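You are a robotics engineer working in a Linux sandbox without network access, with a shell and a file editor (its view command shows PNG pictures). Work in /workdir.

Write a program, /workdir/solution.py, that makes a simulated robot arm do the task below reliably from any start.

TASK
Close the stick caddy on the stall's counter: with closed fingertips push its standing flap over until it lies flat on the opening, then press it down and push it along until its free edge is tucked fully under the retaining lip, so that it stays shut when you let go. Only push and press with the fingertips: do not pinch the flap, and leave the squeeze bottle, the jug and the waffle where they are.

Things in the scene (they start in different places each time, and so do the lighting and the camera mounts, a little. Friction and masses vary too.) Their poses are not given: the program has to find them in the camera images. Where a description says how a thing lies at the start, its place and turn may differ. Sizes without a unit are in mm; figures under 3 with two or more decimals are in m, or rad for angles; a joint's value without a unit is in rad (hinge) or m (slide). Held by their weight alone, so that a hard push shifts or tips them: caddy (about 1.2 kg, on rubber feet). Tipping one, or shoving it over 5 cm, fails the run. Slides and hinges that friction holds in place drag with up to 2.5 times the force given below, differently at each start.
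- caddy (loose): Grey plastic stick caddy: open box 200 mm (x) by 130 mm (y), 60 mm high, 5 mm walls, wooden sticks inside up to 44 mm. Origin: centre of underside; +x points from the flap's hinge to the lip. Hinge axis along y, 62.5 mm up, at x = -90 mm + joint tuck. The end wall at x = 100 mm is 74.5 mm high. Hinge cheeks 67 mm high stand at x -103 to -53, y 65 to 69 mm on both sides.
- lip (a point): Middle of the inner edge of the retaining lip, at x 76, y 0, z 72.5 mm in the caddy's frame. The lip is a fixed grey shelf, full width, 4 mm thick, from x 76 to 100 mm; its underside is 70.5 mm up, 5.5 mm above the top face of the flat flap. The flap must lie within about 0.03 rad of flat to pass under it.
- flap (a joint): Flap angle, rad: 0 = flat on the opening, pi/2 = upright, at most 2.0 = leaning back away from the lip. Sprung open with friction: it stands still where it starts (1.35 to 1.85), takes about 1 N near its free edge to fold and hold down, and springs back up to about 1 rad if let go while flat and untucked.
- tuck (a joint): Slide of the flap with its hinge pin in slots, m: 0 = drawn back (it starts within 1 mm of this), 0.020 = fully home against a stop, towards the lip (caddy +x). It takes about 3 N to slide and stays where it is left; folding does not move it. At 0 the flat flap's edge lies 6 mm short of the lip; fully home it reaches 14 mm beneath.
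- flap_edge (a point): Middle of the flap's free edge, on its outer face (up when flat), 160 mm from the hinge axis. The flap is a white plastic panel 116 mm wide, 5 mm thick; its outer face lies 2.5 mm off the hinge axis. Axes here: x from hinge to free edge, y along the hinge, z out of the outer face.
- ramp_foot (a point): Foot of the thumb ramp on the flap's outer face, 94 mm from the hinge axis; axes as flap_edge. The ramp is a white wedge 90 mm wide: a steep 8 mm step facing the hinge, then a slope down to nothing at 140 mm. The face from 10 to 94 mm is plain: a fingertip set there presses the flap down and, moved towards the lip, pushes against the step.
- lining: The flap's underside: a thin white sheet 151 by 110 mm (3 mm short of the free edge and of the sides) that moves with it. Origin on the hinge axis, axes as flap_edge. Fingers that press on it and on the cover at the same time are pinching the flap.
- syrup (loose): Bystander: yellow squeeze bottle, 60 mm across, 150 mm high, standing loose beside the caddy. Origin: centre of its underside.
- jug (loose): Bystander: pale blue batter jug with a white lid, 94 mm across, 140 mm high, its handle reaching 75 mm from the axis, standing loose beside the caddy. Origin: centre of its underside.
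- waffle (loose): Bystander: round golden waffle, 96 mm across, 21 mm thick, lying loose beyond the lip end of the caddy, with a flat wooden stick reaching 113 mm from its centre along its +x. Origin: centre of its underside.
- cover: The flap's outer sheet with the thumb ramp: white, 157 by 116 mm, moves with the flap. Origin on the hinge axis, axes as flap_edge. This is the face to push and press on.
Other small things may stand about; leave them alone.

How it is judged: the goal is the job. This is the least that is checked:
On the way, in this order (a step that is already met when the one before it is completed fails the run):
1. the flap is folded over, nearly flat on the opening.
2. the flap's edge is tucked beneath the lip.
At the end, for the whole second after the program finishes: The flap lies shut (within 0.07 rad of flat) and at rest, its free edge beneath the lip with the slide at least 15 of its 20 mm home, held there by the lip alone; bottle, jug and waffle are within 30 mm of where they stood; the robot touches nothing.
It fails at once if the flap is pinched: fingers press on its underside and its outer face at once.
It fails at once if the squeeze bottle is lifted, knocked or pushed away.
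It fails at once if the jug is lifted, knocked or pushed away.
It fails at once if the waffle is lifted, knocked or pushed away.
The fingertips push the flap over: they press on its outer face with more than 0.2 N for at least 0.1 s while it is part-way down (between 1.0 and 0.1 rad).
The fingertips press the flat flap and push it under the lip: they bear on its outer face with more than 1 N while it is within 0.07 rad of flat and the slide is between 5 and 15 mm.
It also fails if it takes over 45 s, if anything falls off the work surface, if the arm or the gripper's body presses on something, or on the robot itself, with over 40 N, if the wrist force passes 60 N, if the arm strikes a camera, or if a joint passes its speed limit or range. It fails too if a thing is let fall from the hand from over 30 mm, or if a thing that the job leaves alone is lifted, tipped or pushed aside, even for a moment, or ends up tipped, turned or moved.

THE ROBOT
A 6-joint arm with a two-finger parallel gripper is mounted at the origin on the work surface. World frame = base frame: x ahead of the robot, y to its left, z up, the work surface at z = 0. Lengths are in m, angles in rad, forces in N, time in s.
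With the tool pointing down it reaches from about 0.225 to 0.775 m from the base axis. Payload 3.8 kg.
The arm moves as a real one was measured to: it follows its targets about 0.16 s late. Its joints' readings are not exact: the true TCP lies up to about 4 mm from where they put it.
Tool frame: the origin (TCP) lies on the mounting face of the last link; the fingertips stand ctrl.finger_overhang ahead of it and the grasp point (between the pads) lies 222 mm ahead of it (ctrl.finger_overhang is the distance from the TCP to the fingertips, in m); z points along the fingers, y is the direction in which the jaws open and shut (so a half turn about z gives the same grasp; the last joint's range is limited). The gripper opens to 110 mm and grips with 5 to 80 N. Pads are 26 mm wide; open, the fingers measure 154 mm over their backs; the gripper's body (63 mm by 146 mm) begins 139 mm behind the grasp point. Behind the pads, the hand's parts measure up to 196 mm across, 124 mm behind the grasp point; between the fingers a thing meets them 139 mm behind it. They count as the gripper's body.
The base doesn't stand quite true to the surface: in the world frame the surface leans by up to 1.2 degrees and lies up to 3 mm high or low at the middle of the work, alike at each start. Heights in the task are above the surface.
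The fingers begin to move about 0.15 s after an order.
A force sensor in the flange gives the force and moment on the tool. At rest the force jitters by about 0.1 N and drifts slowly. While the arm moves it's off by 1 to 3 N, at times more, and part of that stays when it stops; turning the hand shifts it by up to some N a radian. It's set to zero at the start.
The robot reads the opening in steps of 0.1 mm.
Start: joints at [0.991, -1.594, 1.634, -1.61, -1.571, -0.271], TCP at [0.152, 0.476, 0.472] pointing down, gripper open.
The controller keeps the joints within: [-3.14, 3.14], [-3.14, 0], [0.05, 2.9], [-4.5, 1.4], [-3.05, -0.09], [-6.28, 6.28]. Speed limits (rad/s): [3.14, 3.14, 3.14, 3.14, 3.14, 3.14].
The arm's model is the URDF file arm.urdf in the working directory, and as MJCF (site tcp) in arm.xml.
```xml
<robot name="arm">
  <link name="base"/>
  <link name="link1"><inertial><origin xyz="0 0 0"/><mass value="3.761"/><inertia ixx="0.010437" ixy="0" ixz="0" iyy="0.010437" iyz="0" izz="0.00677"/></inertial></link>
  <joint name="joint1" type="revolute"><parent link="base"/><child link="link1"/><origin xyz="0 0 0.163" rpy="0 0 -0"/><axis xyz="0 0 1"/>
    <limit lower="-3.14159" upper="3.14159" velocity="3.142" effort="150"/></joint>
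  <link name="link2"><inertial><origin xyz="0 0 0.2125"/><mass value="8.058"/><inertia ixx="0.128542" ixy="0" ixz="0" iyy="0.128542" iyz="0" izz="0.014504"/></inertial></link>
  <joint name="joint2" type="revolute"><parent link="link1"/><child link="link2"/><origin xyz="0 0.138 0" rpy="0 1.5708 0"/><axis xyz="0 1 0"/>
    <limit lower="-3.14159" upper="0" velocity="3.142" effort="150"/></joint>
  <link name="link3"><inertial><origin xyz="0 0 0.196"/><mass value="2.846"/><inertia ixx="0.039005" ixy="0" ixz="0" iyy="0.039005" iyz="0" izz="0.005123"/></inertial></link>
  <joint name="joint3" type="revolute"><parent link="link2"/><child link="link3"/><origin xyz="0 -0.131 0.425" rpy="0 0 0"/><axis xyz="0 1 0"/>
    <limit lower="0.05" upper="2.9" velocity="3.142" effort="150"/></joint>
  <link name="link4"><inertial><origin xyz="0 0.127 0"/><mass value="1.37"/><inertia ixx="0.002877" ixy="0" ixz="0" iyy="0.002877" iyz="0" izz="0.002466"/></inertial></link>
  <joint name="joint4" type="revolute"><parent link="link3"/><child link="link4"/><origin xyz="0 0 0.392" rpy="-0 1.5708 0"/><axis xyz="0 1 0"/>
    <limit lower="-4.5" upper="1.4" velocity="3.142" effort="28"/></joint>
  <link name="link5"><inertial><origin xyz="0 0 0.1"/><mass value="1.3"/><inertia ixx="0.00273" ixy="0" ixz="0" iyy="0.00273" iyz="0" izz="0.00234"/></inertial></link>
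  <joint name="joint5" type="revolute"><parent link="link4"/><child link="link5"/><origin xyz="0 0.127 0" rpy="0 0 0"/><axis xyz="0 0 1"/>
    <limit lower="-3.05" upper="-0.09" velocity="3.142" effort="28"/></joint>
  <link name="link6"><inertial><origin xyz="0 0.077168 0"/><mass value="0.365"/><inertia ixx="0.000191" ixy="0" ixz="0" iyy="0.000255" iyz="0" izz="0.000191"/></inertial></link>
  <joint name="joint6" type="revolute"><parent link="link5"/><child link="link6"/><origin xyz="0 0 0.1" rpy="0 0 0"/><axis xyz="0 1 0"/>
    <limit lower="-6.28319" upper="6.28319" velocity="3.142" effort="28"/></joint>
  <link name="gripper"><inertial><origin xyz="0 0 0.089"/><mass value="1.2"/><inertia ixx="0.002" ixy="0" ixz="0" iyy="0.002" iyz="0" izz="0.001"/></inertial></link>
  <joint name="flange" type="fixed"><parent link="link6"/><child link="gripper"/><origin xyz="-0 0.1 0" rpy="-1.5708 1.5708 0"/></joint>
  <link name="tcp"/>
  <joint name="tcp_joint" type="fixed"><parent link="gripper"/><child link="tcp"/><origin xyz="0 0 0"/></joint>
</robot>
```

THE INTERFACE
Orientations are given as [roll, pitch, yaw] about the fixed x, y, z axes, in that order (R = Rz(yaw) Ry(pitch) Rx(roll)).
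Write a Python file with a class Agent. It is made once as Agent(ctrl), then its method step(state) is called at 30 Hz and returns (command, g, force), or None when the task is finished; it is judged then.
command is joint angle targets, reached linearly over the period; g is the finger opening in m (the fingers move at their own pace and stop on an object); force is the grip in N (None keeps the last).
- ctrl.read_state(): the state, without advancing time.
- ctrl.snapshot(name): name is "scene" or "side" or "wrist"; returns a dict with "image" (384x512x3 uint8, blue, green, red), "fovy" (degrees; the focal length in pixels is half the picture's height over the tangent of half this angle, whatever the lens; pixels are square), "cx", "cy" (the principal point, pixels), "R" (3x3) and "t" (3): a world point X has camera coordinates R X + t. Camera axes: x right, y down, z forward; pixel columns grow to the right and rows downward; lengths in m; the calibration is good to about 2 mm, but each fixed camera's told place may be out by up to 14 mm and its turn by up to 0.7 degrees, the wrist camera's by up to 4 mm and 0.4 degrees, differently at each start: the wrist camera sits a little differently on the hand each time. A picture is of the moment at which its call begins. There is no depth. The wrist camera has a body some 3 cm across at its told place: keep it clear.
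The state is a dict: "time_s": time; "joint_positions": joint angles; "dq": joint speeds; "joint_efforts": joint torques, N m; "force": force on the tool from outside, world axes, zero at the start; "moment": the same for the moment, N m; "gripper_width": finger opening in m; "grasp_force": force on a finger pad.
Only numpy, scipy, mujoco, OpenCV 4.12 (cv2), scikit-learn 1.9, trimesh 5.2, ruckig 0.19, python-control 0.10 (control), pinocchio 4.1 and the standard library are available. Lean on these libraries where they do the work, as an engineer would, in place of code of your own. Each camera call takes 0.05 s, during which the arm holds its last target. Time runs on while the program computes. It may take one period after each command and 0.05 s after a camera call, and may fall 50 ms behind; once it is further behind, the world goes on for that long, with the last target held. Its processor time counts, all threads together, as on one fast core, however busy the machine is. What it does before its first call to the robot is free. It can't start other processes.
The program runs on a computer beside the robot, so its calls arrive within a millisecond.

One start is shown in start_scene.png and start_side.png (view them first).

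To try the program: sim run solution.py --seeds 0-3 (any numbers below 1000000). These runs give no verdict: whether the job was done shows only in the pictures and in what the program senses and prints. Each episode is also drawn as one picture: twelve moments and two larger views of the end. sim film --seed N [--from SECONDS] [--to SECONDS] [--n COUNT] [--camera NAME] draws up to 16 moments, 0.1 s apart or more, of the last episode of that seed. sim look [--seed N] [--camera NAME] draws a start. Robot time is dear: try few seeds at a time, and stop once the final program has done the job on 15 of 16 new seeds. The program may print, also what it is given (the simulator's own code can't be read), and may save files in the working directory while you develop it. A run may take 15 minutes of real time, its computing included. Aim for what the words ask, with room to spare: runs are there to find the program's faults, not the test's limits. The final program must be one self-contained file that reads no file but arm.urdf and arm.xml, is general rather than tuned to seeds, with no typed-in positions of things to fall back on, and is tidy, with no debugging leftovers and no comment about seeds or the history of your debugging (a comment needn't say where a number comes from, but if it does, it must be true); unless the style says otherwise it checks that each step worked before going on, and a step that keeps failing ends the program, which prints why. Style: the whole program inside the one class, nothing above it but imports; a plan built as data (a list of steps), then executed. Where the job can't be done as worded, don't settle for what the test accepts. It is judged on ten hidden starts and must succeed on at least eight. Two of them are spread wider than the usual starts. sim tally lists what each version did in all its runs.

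View /workdir/start_scene.png

View /workdir/start_side.png

```bash
cd /workdir; ls -la; cat arm.xml; sim --help; nproc
```

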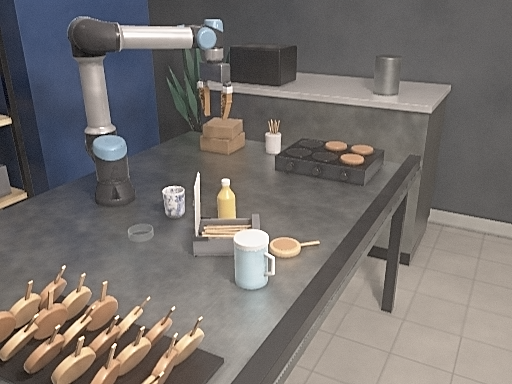

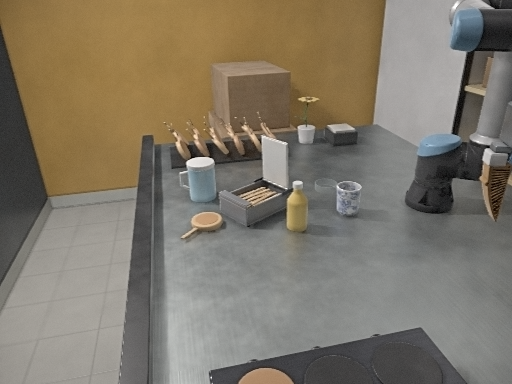

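```text
total 564
drwxr-xr-x  3 agent agent   4096 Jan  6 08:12 .
drwxr-xr-x 23 root  root    4096 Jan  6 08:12 ..
-rw-r--r--  1 agent agent   2848 Jan  1  1970 arm.urdf
-rw-r--r--  1 agent agent   1902 Jan  1  1970 arm.xml
drwxr-xr-x  2 agent agent   4096 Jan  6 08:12 pics
-rw-r--r--  1 agent agent 297119 Jan  1  1970 start_scene.png
-rw-r--r--  1 agent agent 254452 Jan  1  1970 start_side.png
<mujoco model="arm">
  <compiler angle="radian" eulerseq="XYZ"/>
  <worldbody>
    <body name="link1" pos="0 0 0.163" euler="0 0 -0">
      <joint name="joint1" axis="0 0 1" range="-3.14159 3.14159" armature="2.93"/>
      <inertial pos="0 0 0" mass="3.761" fullinertia="0.010437 0.010437 0.00677 0 0 0"/>
      <body name="link2" pos="0 0.138 0" euler="0 1.5708 0">
        <joint name="joint2" axis="0 1 0" range="-3.14159 0" armature="2.94"/>
        <inertial pos="0 0 0.2125" mass="8.058" fullinertia="0.128542 0.128542 0.014504 0 0 0"/>
        <body name="link3" pos="0 -0.131 0.425" euler="0 0 0">
          <joint name="joint3" axis="0 1 0" range="0.05 2.9" armature="2.6"/>
          <inertial pos="0 0 0.196" mass="2.846" fullinertia="0.039005 0.039005 0.005123 0 0 0"/>
          <body name="link4" pos="0 0 0.392" euler="-0 1.5708 0">
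            <joint name="joint4" axis="0 1 0" range="-4.5 1.4" armature="0.307"/>
            <inertial pos="0 0.127 0" mass="1.37" fullinertia="0.002877 0.002877 0.002466 0 0 0"/>
            <body name="link5" pos="0 0.127 0" euler="0 0 0">
              <joint name="joint5" axis="0 0 1" range="-3.05 -0.09" armature="0.302"/>
              <inertial pos="0 0 0.1" mass="1.3" fullinertia="0.00273 0.00273 0.00234 0 0 0"/>
              <body name="link6" pos="0 0 0.1" euler="0 0 0">
                <joint name="joint6" axis="0 1 0" range="-6.28319 6.28319" armature="0.292"/>
                <inertial pos="0 0.077168 0" mass="0.365" fullinertia="0.000191 0.000255 0.000191 0 0 0"/>
                <body name="gripper" pos="-0 0.1 0" euler="-1.5708 1.5708 0">
                  <inertial pos="0 0 0.089" mass="1.2" diaginertia="0.002 0.002 0.001"/>
                  <site name="tcp" pos="0 0 0"/>
                </body>
              </body>
            </body>
          </body>
        </body>
      </body>
    </body>
  </worldbody>
</mujoco>usage: sim [-h] {run,look,film,tally} ...

positional arguments:
  {run,look,film,tally}

options:
  -h, --help            show this help message and exit
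4
```

```bash
cd /workdir; sim run --help; sim look --help; sim film --help; for s in 1 2 3 4 5 6; do sim look --seed $s; done; ls pics
```

```text
usage: sim run [-h] [--seeds SEEDS] [--film] program

positional arguments:
  program

options:
  -h, --help     show this help message and exit
  --seeds SEEDS
  --film
usage: sim look [-h] [--seed SEED] [--camera CAMERA]

options:
  -h, --help       show this help message and exit
  --seed SEED
  --camera CAMERA
usage: sim film [-h] [--seed SEED] [--from START] [--to STOP] [--n N]
                [--camera CAMERA]

options:
  -h, --help       show this help message and exit
  --seed SEED
  --from START
  --to STOP
  --n N
  --camera CAMERA
picture: /workdir/pics/look_1.png
picture: /workdir/pics/look_2.png
picture: /workdir/pics/look_3.png
picture: /workdir/pics/look_4.png
picture: /workdir/pics/look_5.png
picture: /workdir/pics/look_6.png
look_1.png
look_2.png
look_3.png
look_4.png
look_5.png
look_6.png
```

```bash
cd /workdir; for s in 7 8 9 10 11 12; do sim look --seed $s; done; python -c "
import cv2,numpy as np
ims=[cv2.imread(f'pics/look_{i}.png') for i in range(1,13)]
print(ims[0].shape)
cv2.imwrite('m.png',np.vstack([np.hstack(ims[i:i+3]) for i in range(0,12,3)]))"
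```

View /workdir/m.png

```text
picture: /workdir/pics/look_7.png
picture: /workdir/pics/look_8.png
picture: /workdir/pics/look_9.png
picture: /workdir/pics/look_10.png
picture: /workdir/pics/look_11.png
picture: /workdir/pics/look_12.png
(384, 512, 3)
```

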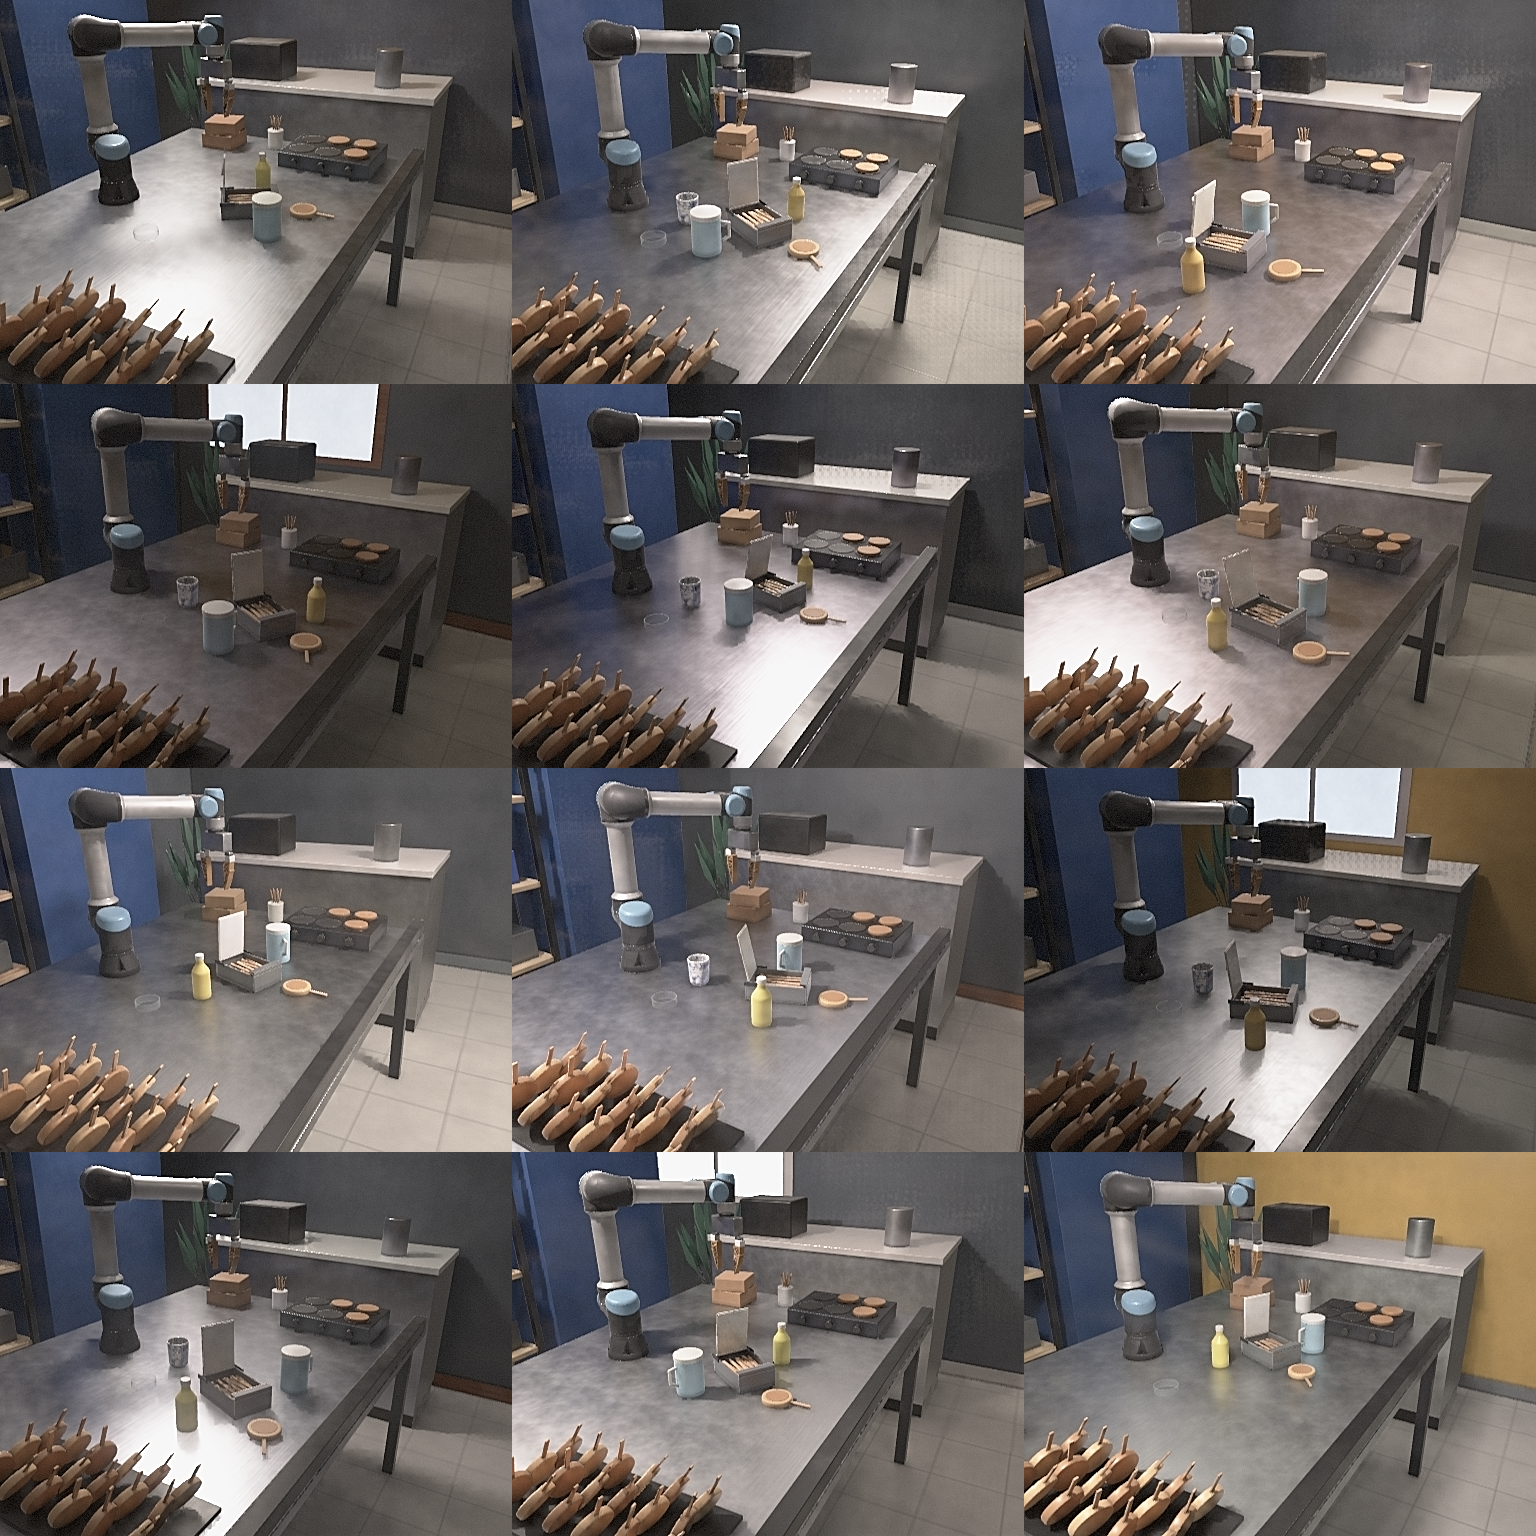

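```bash
cd /workdir; mkdir -p data; cat > probe.py <<'E'
import numpy as np, mujoco, pickle, cv2
class Agent:
    def __init__(s,ctrl):
        s.c=ctrl; s.n=0
        print([a for a in dir(ctrl) if not a.startswith('_')], ctrl.finger_overhang)
        s.m=mujoco.MjModel.from_xml_path('arm.xml'); s.d=mujoco.MjData(s.m)
    def step(s,st):
        s.n+=1
        if s.n==1:
            s.q=np.array(st['joint_positions']); print(st)
            s.d.qpos[:]=s.q; mujoco.mj_kinematics(s.m,s.d)
            p=s.d.site_xpos[0];R=s.d.site_xmat[0].reshape(3,3); print(p,R)
            for n in ['scene','side','wrist']:
                im=s.c.snapshot(n); Rc=np.array(im['R']);C=-Rc.T@np.array(im['t'])
                print(n,im['fovy'],im['cx'],im['cy'],C,Rc)
                if n=='wrist': print(R.T@(C-p),R.T@Rc.T)
                cv2.imwrite(f'data/p_{n}.png',im['image'])
        if s.n%5==0: print(st['time_s'],st['gripper_width'],st['force'])
        if s.n==50:
            for n in ['scene','side','wrist']: cv2.imwrite(f'data/q_{n}.png',s.c.snapshot(n)['image'])
            return None
        return s.q,0.0,20
E
sim run probe.py --seeds 0; python -c "
import cv2,numpy as np
cv2.imwrite('m.png',np.vstack([np.hstack([cv2.imread(f'data/{a}_{n}.png') for n in ['scene','side','wrist']]) for a in 'pq']))"
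```

View /workdir/m.png

```text
seed 0: ran (3.23 s)
  peaks (forces smoothed over 0.04 s; joint_speed as a share of its limit): {'wrist_N': 0.03, 'joint_speed': 0.0}
  printed:
    ['Unreachable', 'finger_overhang', 'read_state', 'snapshot'] 0.2413
    {'time_s': 0.0, 'joint_positions': array([ 0.990696, -1.594308,  1.633812, -1.610304, -1.5708  , -0.271308]), 'dq': array([ 0.00106156, -0.00066496, -0.00208169, -0.00139192, -0.00180706,
           -0.00022756]), 'joint_efforts': array([ 1.07014498e-01, -2.40682270e+01, -2.44936995e+01, -2.80037938e+00,
           -2.01771586e-02,  1.31899493e-02]), 'force': array([0., 0., 0.]), 'moment': array([-3.48337114e-05, -4.90121448e-04,  2.96479561e-04]), 'grasp_force': 0.0, 'gripper_width': 0.11046399999999999}
    [0.1519473  0.47634697 0.47239923] [[-3.03911806e-01 -9.52700170e-01 -2.44047879e-06]
     [-9.52700170e-01  3.03911806e-01 -3.96927907e-06]
     [ 4.52322316e-06  1.11873379e-06 -1.00000000e+00]]
    scene 43.0386883596426 257.4288836323839 191.97826813742395 [ 1.27858493 -1.27181059  0.73777707] [[ 0.87354731  0.48656111  0.01316782]
     [ 0.1903543  -0.31660388 -0.92926165]
     [-0.4479736   0.81426057 -0.36918747]]
    side 51.416567816346124 258.2503906922722 189.57872149708254 [0.81088682 1.02510842 0.63503023] [[-0.9771351   0.21259827  0.00299383]
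     [ 0.08841042  0.41907332 -0.90363773]
     [-0.19336645 -0.88271146 -0.42828715]]
    wrist 61.05552049046054 253.17207595235305 190.20604314982785 [0.17081676 0.55663436 0.45119256] [[ 9.52603978e-01 -3.04213174e-01 -7.24606955e-05]
     [-2.94767545e-01 -9.23085061e-01  2.47034543e-01]
     [-7.52180498e-02 -2.35304729e-01 -9.69006671e-01]]
    [-0.08222455  0.00642332  0.0212063 ] [[ 3.16346853e-04  9.69007749e-01  2.47030126e-01]
     [-9.99999947e-01  2.88918597e-04  1.47279514e-04]
     [ 7.13433927e-05 -2.47030159e-01  9.69007789e-01]]
    0.2833 0.11046399999999999 [ 0.04450383 -0.15618895  0.05932395]
    0.45 0.065024 [ 0.10429296 -0.04886548  0.09244845]
    0.6167 0.005888 [ 0.07272715 -0.10707356  0.1372693 ]
    0.7833 0.000512 [-0.13238148  0.13987938 -0.03312103]
    0.95 0.000512 [-0.01409258 -0.18873242  0.09295546]
    1.1167 0.000512 [-0.06074662  0.12072047 -0.02966897]
    1.2833 0.000512 [ 0.1160128  -0.09801736  0.02443425]
    1.45 0.000512 [-0.03190071  0.00365475  0.04558681]
    1.6167 0.000512 [-0.03245765 -0.16014495 -0.01069358]
    1.7833 0.000512 [-0.28276187 -0.01935603 -0.11545618]
seed 0 drawn, picture: /workdir/pics/film_1_0.png
1 run
```

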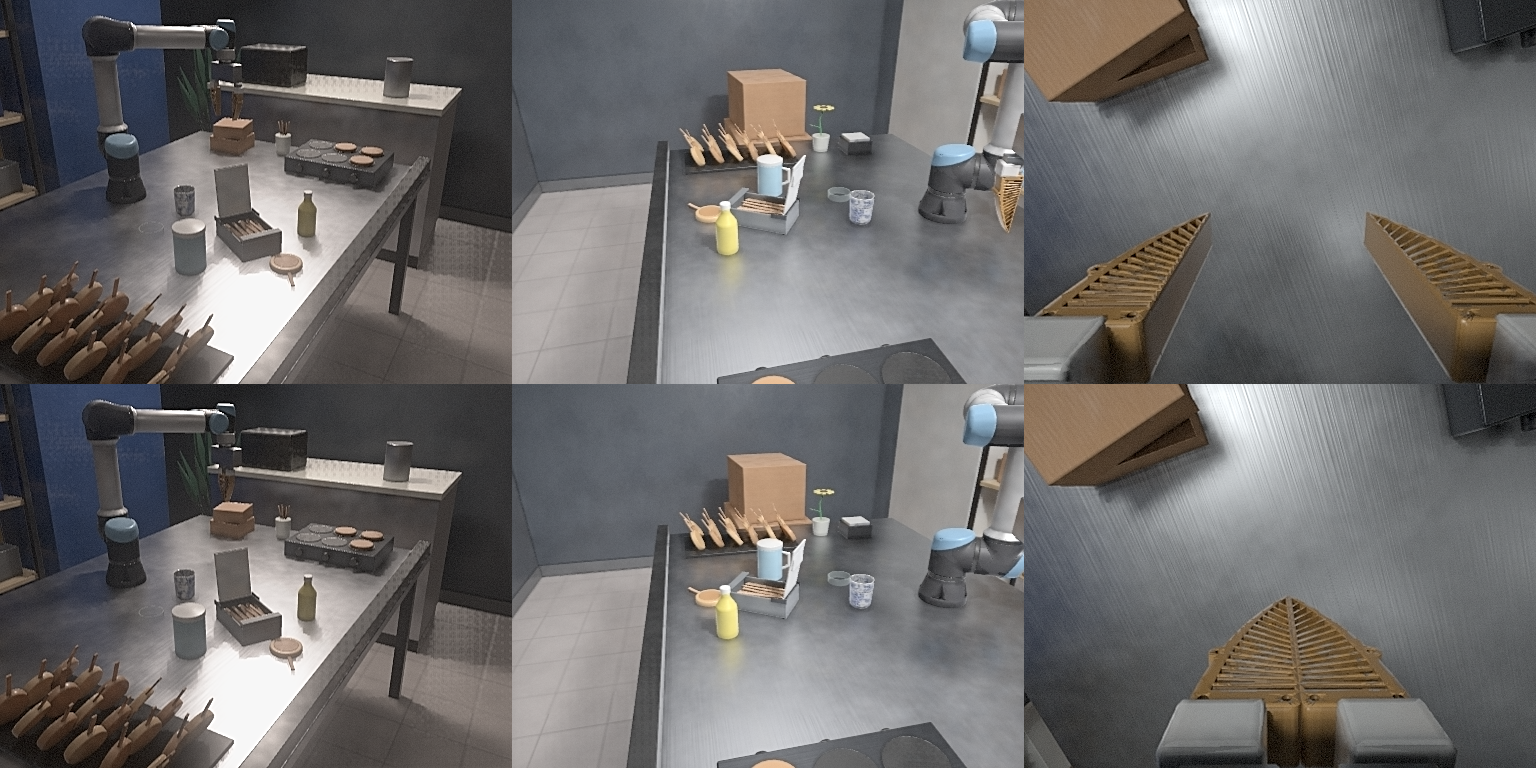

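```bash
cd /workdir; cat > collect.py <<'E'
import numpy as np, mujoco, pickle, cv2, os, glob
from scipy.spatial.transform import Rotation as Rot
class Agent:
    def __init__(s,ctrl):
        s.c=ctrl
        s.m=mujoco.MjModel.from_xml_path('arm.xml'); s.d=mujoco.MjData(s.m); s.g=s.run(); s.out=[]
    def fk(s,q):
        s.d.qpos[:]=q; mujoco.mj_kinematics(s.m,s.d); mujoco.mj_comPos(s.m,s.d)
        R=s.d.site_xmat[0].reshape(3,3).copy(); return s.d.site_xpos[0]+R[:,2]*0.2413,R
    def ik(s,p,R,q):
        q=q.copy();J=np.zeros((6,6))
        for i in range(100):
            a,B=s.fk(q); mujoco.mj_jac(s.m,s.d,J[:3],J[3:],a,s.m.site_bodyid[0])
            e=np.r_[p-a,Rot.from_matrix(R@B.T).as_rotvec()]
            dq=np.linalg.solve(J.T@J+1e-5*np.eye(6),J.T@e); q+=dq*min(1,0.2/max(1e-9,abs(dq).max()))
        return q
    def run(s):
        q=np.array(s.st['joint_positions'])
        s.out+= [s.c.snapshot('scene'),s.c.snapshot('side')]
        D=np.diag([-1.,1,-1])
        for p,tilt,T in [((0.2,0.44,0.31),0,0.7),((0.52,-0.08,0.33),0,1.8),((0.62,-0.08,0.29),0.15,0.9)]:
            R=Rot.from_euler('y',tilt).as_matrix()@D
            if p[1]>0.3: R=s.fk(q)[1]
            q1=s.ik(np.array(p),R,q); print(q1)
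            n=int(T*30)
            for i in range(n):
                u=(i+1)/n; yield q+(q1-q)*(10*u**3-15*u**4+6*u**5),0.11,20
            q=q1
            if p[1]<0.3:
                for i in range(12): yield q,0.11,20
                s.out.append(s.c.snapshot('wrist'))
        pickle.dump([dict(o) for o in s.out],open(f'data/d{len(glob.glob("data/d*.pkl")):02d}_{os.urandom(2).hex()}.pkl','wb'))
    def step(s,st):
        s.st=st; return next(s.g,None)
E
sim run collect.py --seeds 0-5 | grep -v '^ *\['; ls data; python -c "
import cv2,numpy as np,pickle,glob
D=[pickle.load(open(f,'rb')) for f in sorted(glob.glob('data/d*.pkl'))]
cv2.imwrite('m.png',np.vstack([np.hstack([d[k]['image'] for d in D[i:i+2] for k in (2,3)]) for i in range(0,6,2)]))"
```

View /workdir/m.png

```text
seed 0: ran (5.7 s)
  peaks (forces smoothed over 0.04 s; joint_speed as a share of its limit): {'wrist_N': 1.83, 'joint_speed': 0.41}
  printed:
seed 1: ran (5.7 s)
  peaks (forces smoothed over 0.04 s; joint_speed as a share of its limit): {'wrist_N': 1.82, 'joint_speed': 0.41}
  printed:
seed 2: ran (5.7 s)
  peaks (forces smoothed over 0.04 s; joint_speed as a share of its limit): {'wrist_N': 1.83, 'joint_speed': 0.41}
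  printed:
seed 3: ran (5.7 s)
  peaks (forces smoothed over 0.04 s; joint_speed as a share of its limit): {'wrist_N': 1.82, 'joint_speed': 0.41}
  printed:
seed 4: ran (5.7 s)
  peaks (forces smoothed over 0.04 s; joint_speed as a share of its limit): {'wrist_N': 1.82, 'joint_speed': 0.41}
  printed:
seed 5: ran (5.7 s)
  peaks (forces smoothed over 0.04 s; joint_speed as a share of its limit): {'wrist_N': 1.83, 'joint_speed': 0.41}
  printed:
seed 0 drawn, picture: /workdir/pics/film_7_0.png
seed 1 drawn, picture: /workdir/pics/film_7_1.png
seed 2 drawn, picture: /workdir/pics/film_7_2.png
seed 3 drawn, picture: /workdir/pics/film_7_3.png
seed 4 drawn, picture: /workdir/pics/film_7_4.png
seed 5 drawn, picture: /workdir/pics/film_7_5.png
6 run
d00_3f1b.pkl
d01_aa9d.pkl
d02_94ba.pkl
d03_f3a9.pkl
d04_74f9.pkl
d05_bc92.pkl
p_scene.png
p_side.png
p_wrist.png
q_scene.png
q_side.png
q_wrist.png
```

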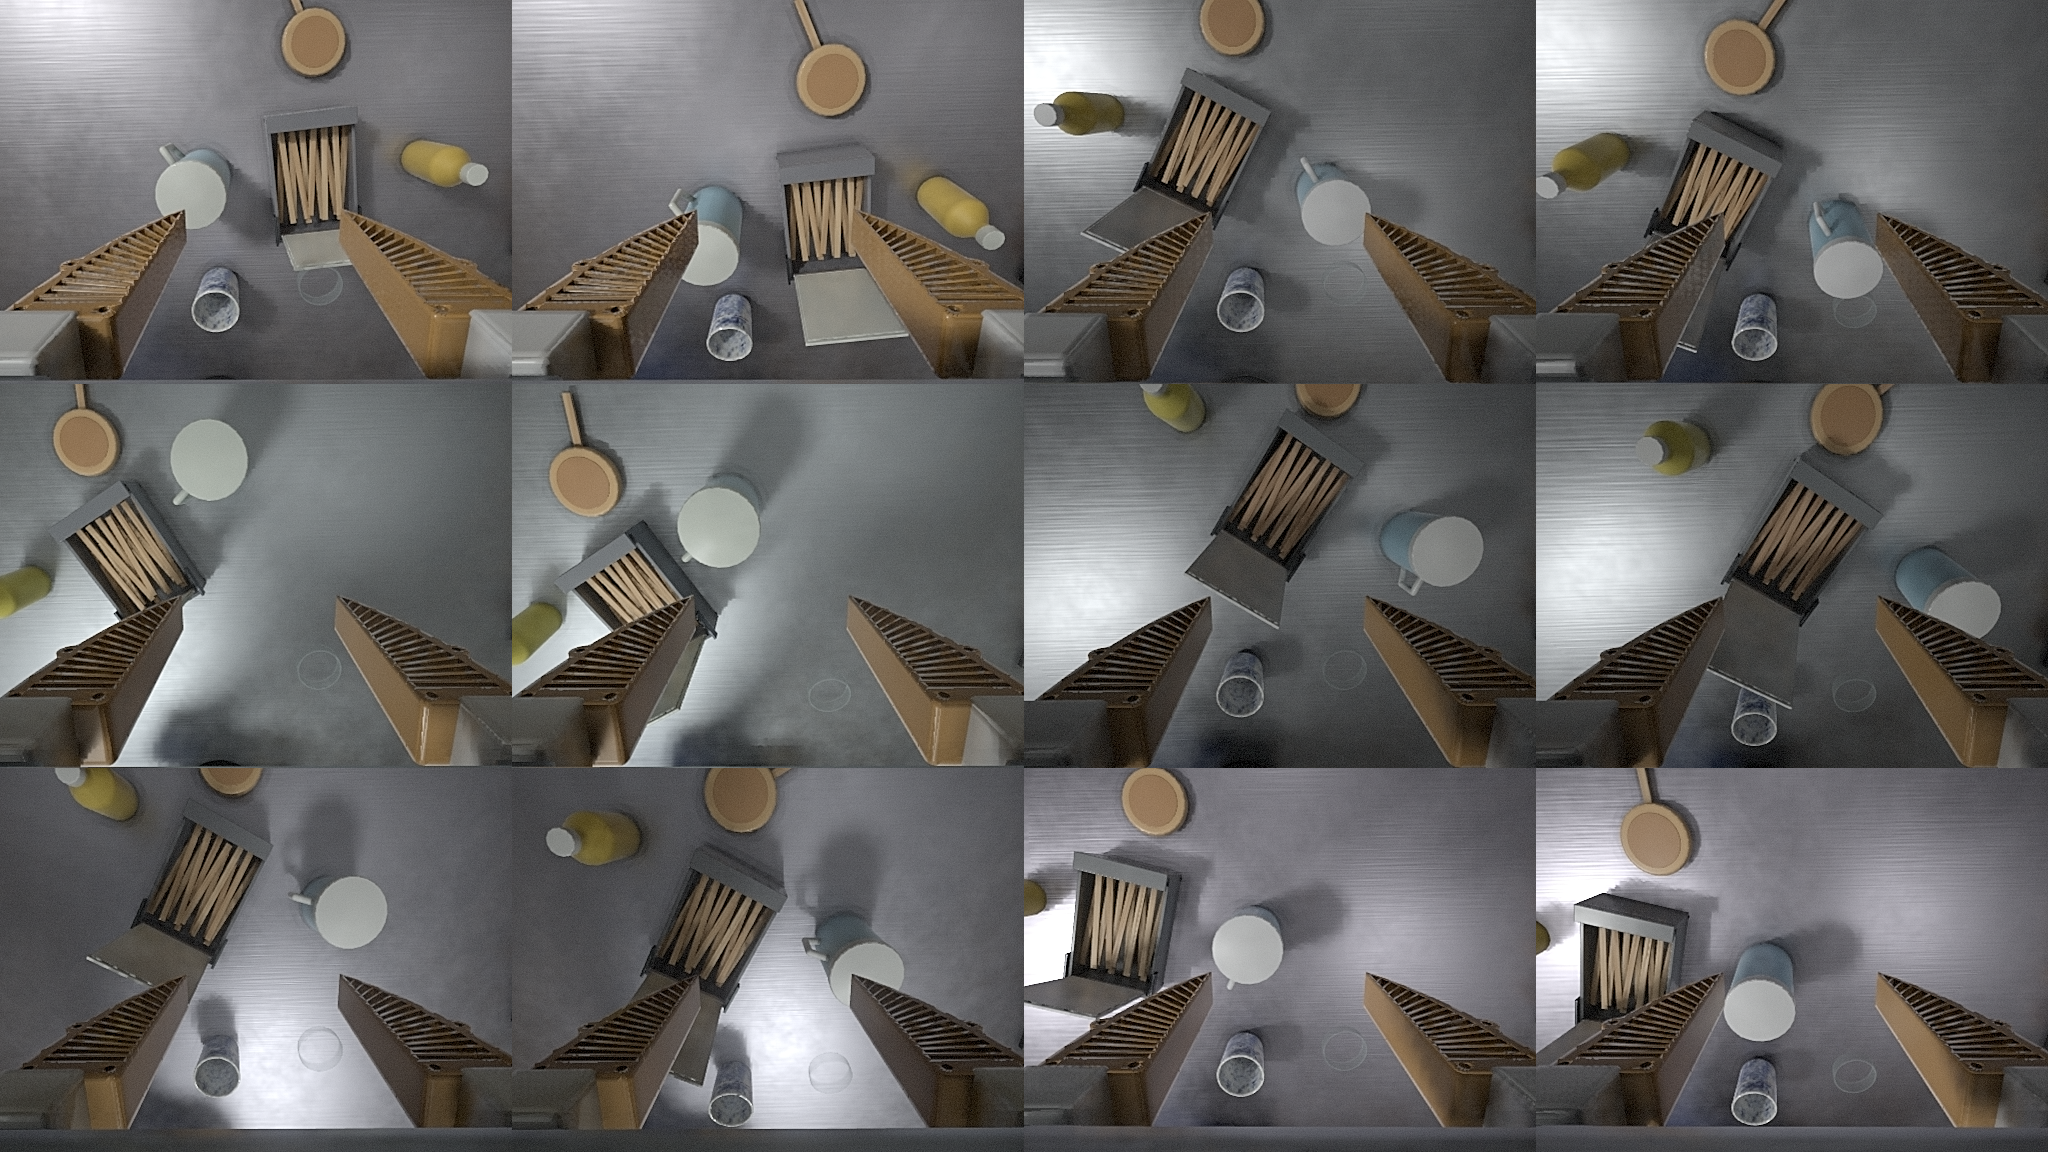

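```bash
cd /workdir; python -c "
import cv2,numpy as np,pickle,glob
D=[pickle.load(open(f,'rb')) for f in sorted(glob.glob('data/d*.pkl'))]
a=D[0][3]['image'][120:370,230:430];b=D[3][2]['image'][10:260,150:350]
cv2.imwrite('m.png',cv2.resize(np.hstack([a,b]),None,fx=4,fy=4,interpolation=cv2.INTER_CUBIC))
for d in D:
  h=cv2.cvtColor(d[2]['image'],cv2.COLOR_BGR2HSV); print(d[2]['fovy'],d[2].keys(),-d[2]['R'].T@d[2]['t'])
h=cv2.cvtColor(D[3][2]['image'],cv2.COLOR_BGR2HSV);print(h[100,230:290:3].tolist())
"
```

View /workdir/m.png

```text
61.05552049046054 dict_keys(['image', 'fovy', 'cx', 'cy', 'R', 't']) [ 0.60222798 -0.07351137  0.55008621]
61.05552049046054 dict_keys(['image', 'fovy', 'cx', 'cy', 'R', 't']) [ 0.60222617 -0.07350286  0.55008415]
61.05552049046054 dict_keys(['image', 'fovy', 'cx', 'cy', 'R', 't']) [ 0.60222741 -0.07351004  0.55008578]
61.05552049046054 dict_keys(['image', 'fovy', 'cx', 'cy', 'R', 't']) [ 0.60222695 -0.07351493  0.55008653]
61.05552049046054 dict_keys(['image', 'fovy', 'cx', 'cy', 'R', 't']) [ 0.60222742 -0.07351037  0.55008588]
61.05552049046054 dict_keys(['image', 'fovy', 'cx', 'cy', 'R', 't']) [ 0.6022261  -0.07350591  0.55008484]
[[16, 80, 92], [15, 84, 100], [14, 96, 90], [15, 79, 126], [15, 81, 114], [15, 80, 111], [15, 85, 111], [15, 91, 106], [15, 78, 127], [15, 74, 121], [15, 87, 97], [15, 80, 118], [15, 84, 97], [15, 86, 89], [15, 78, 121], [15, 75, 125], [15, 82, 100], [14, 94, 57], [16, 85, 69], [15, 69, 122]]
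```

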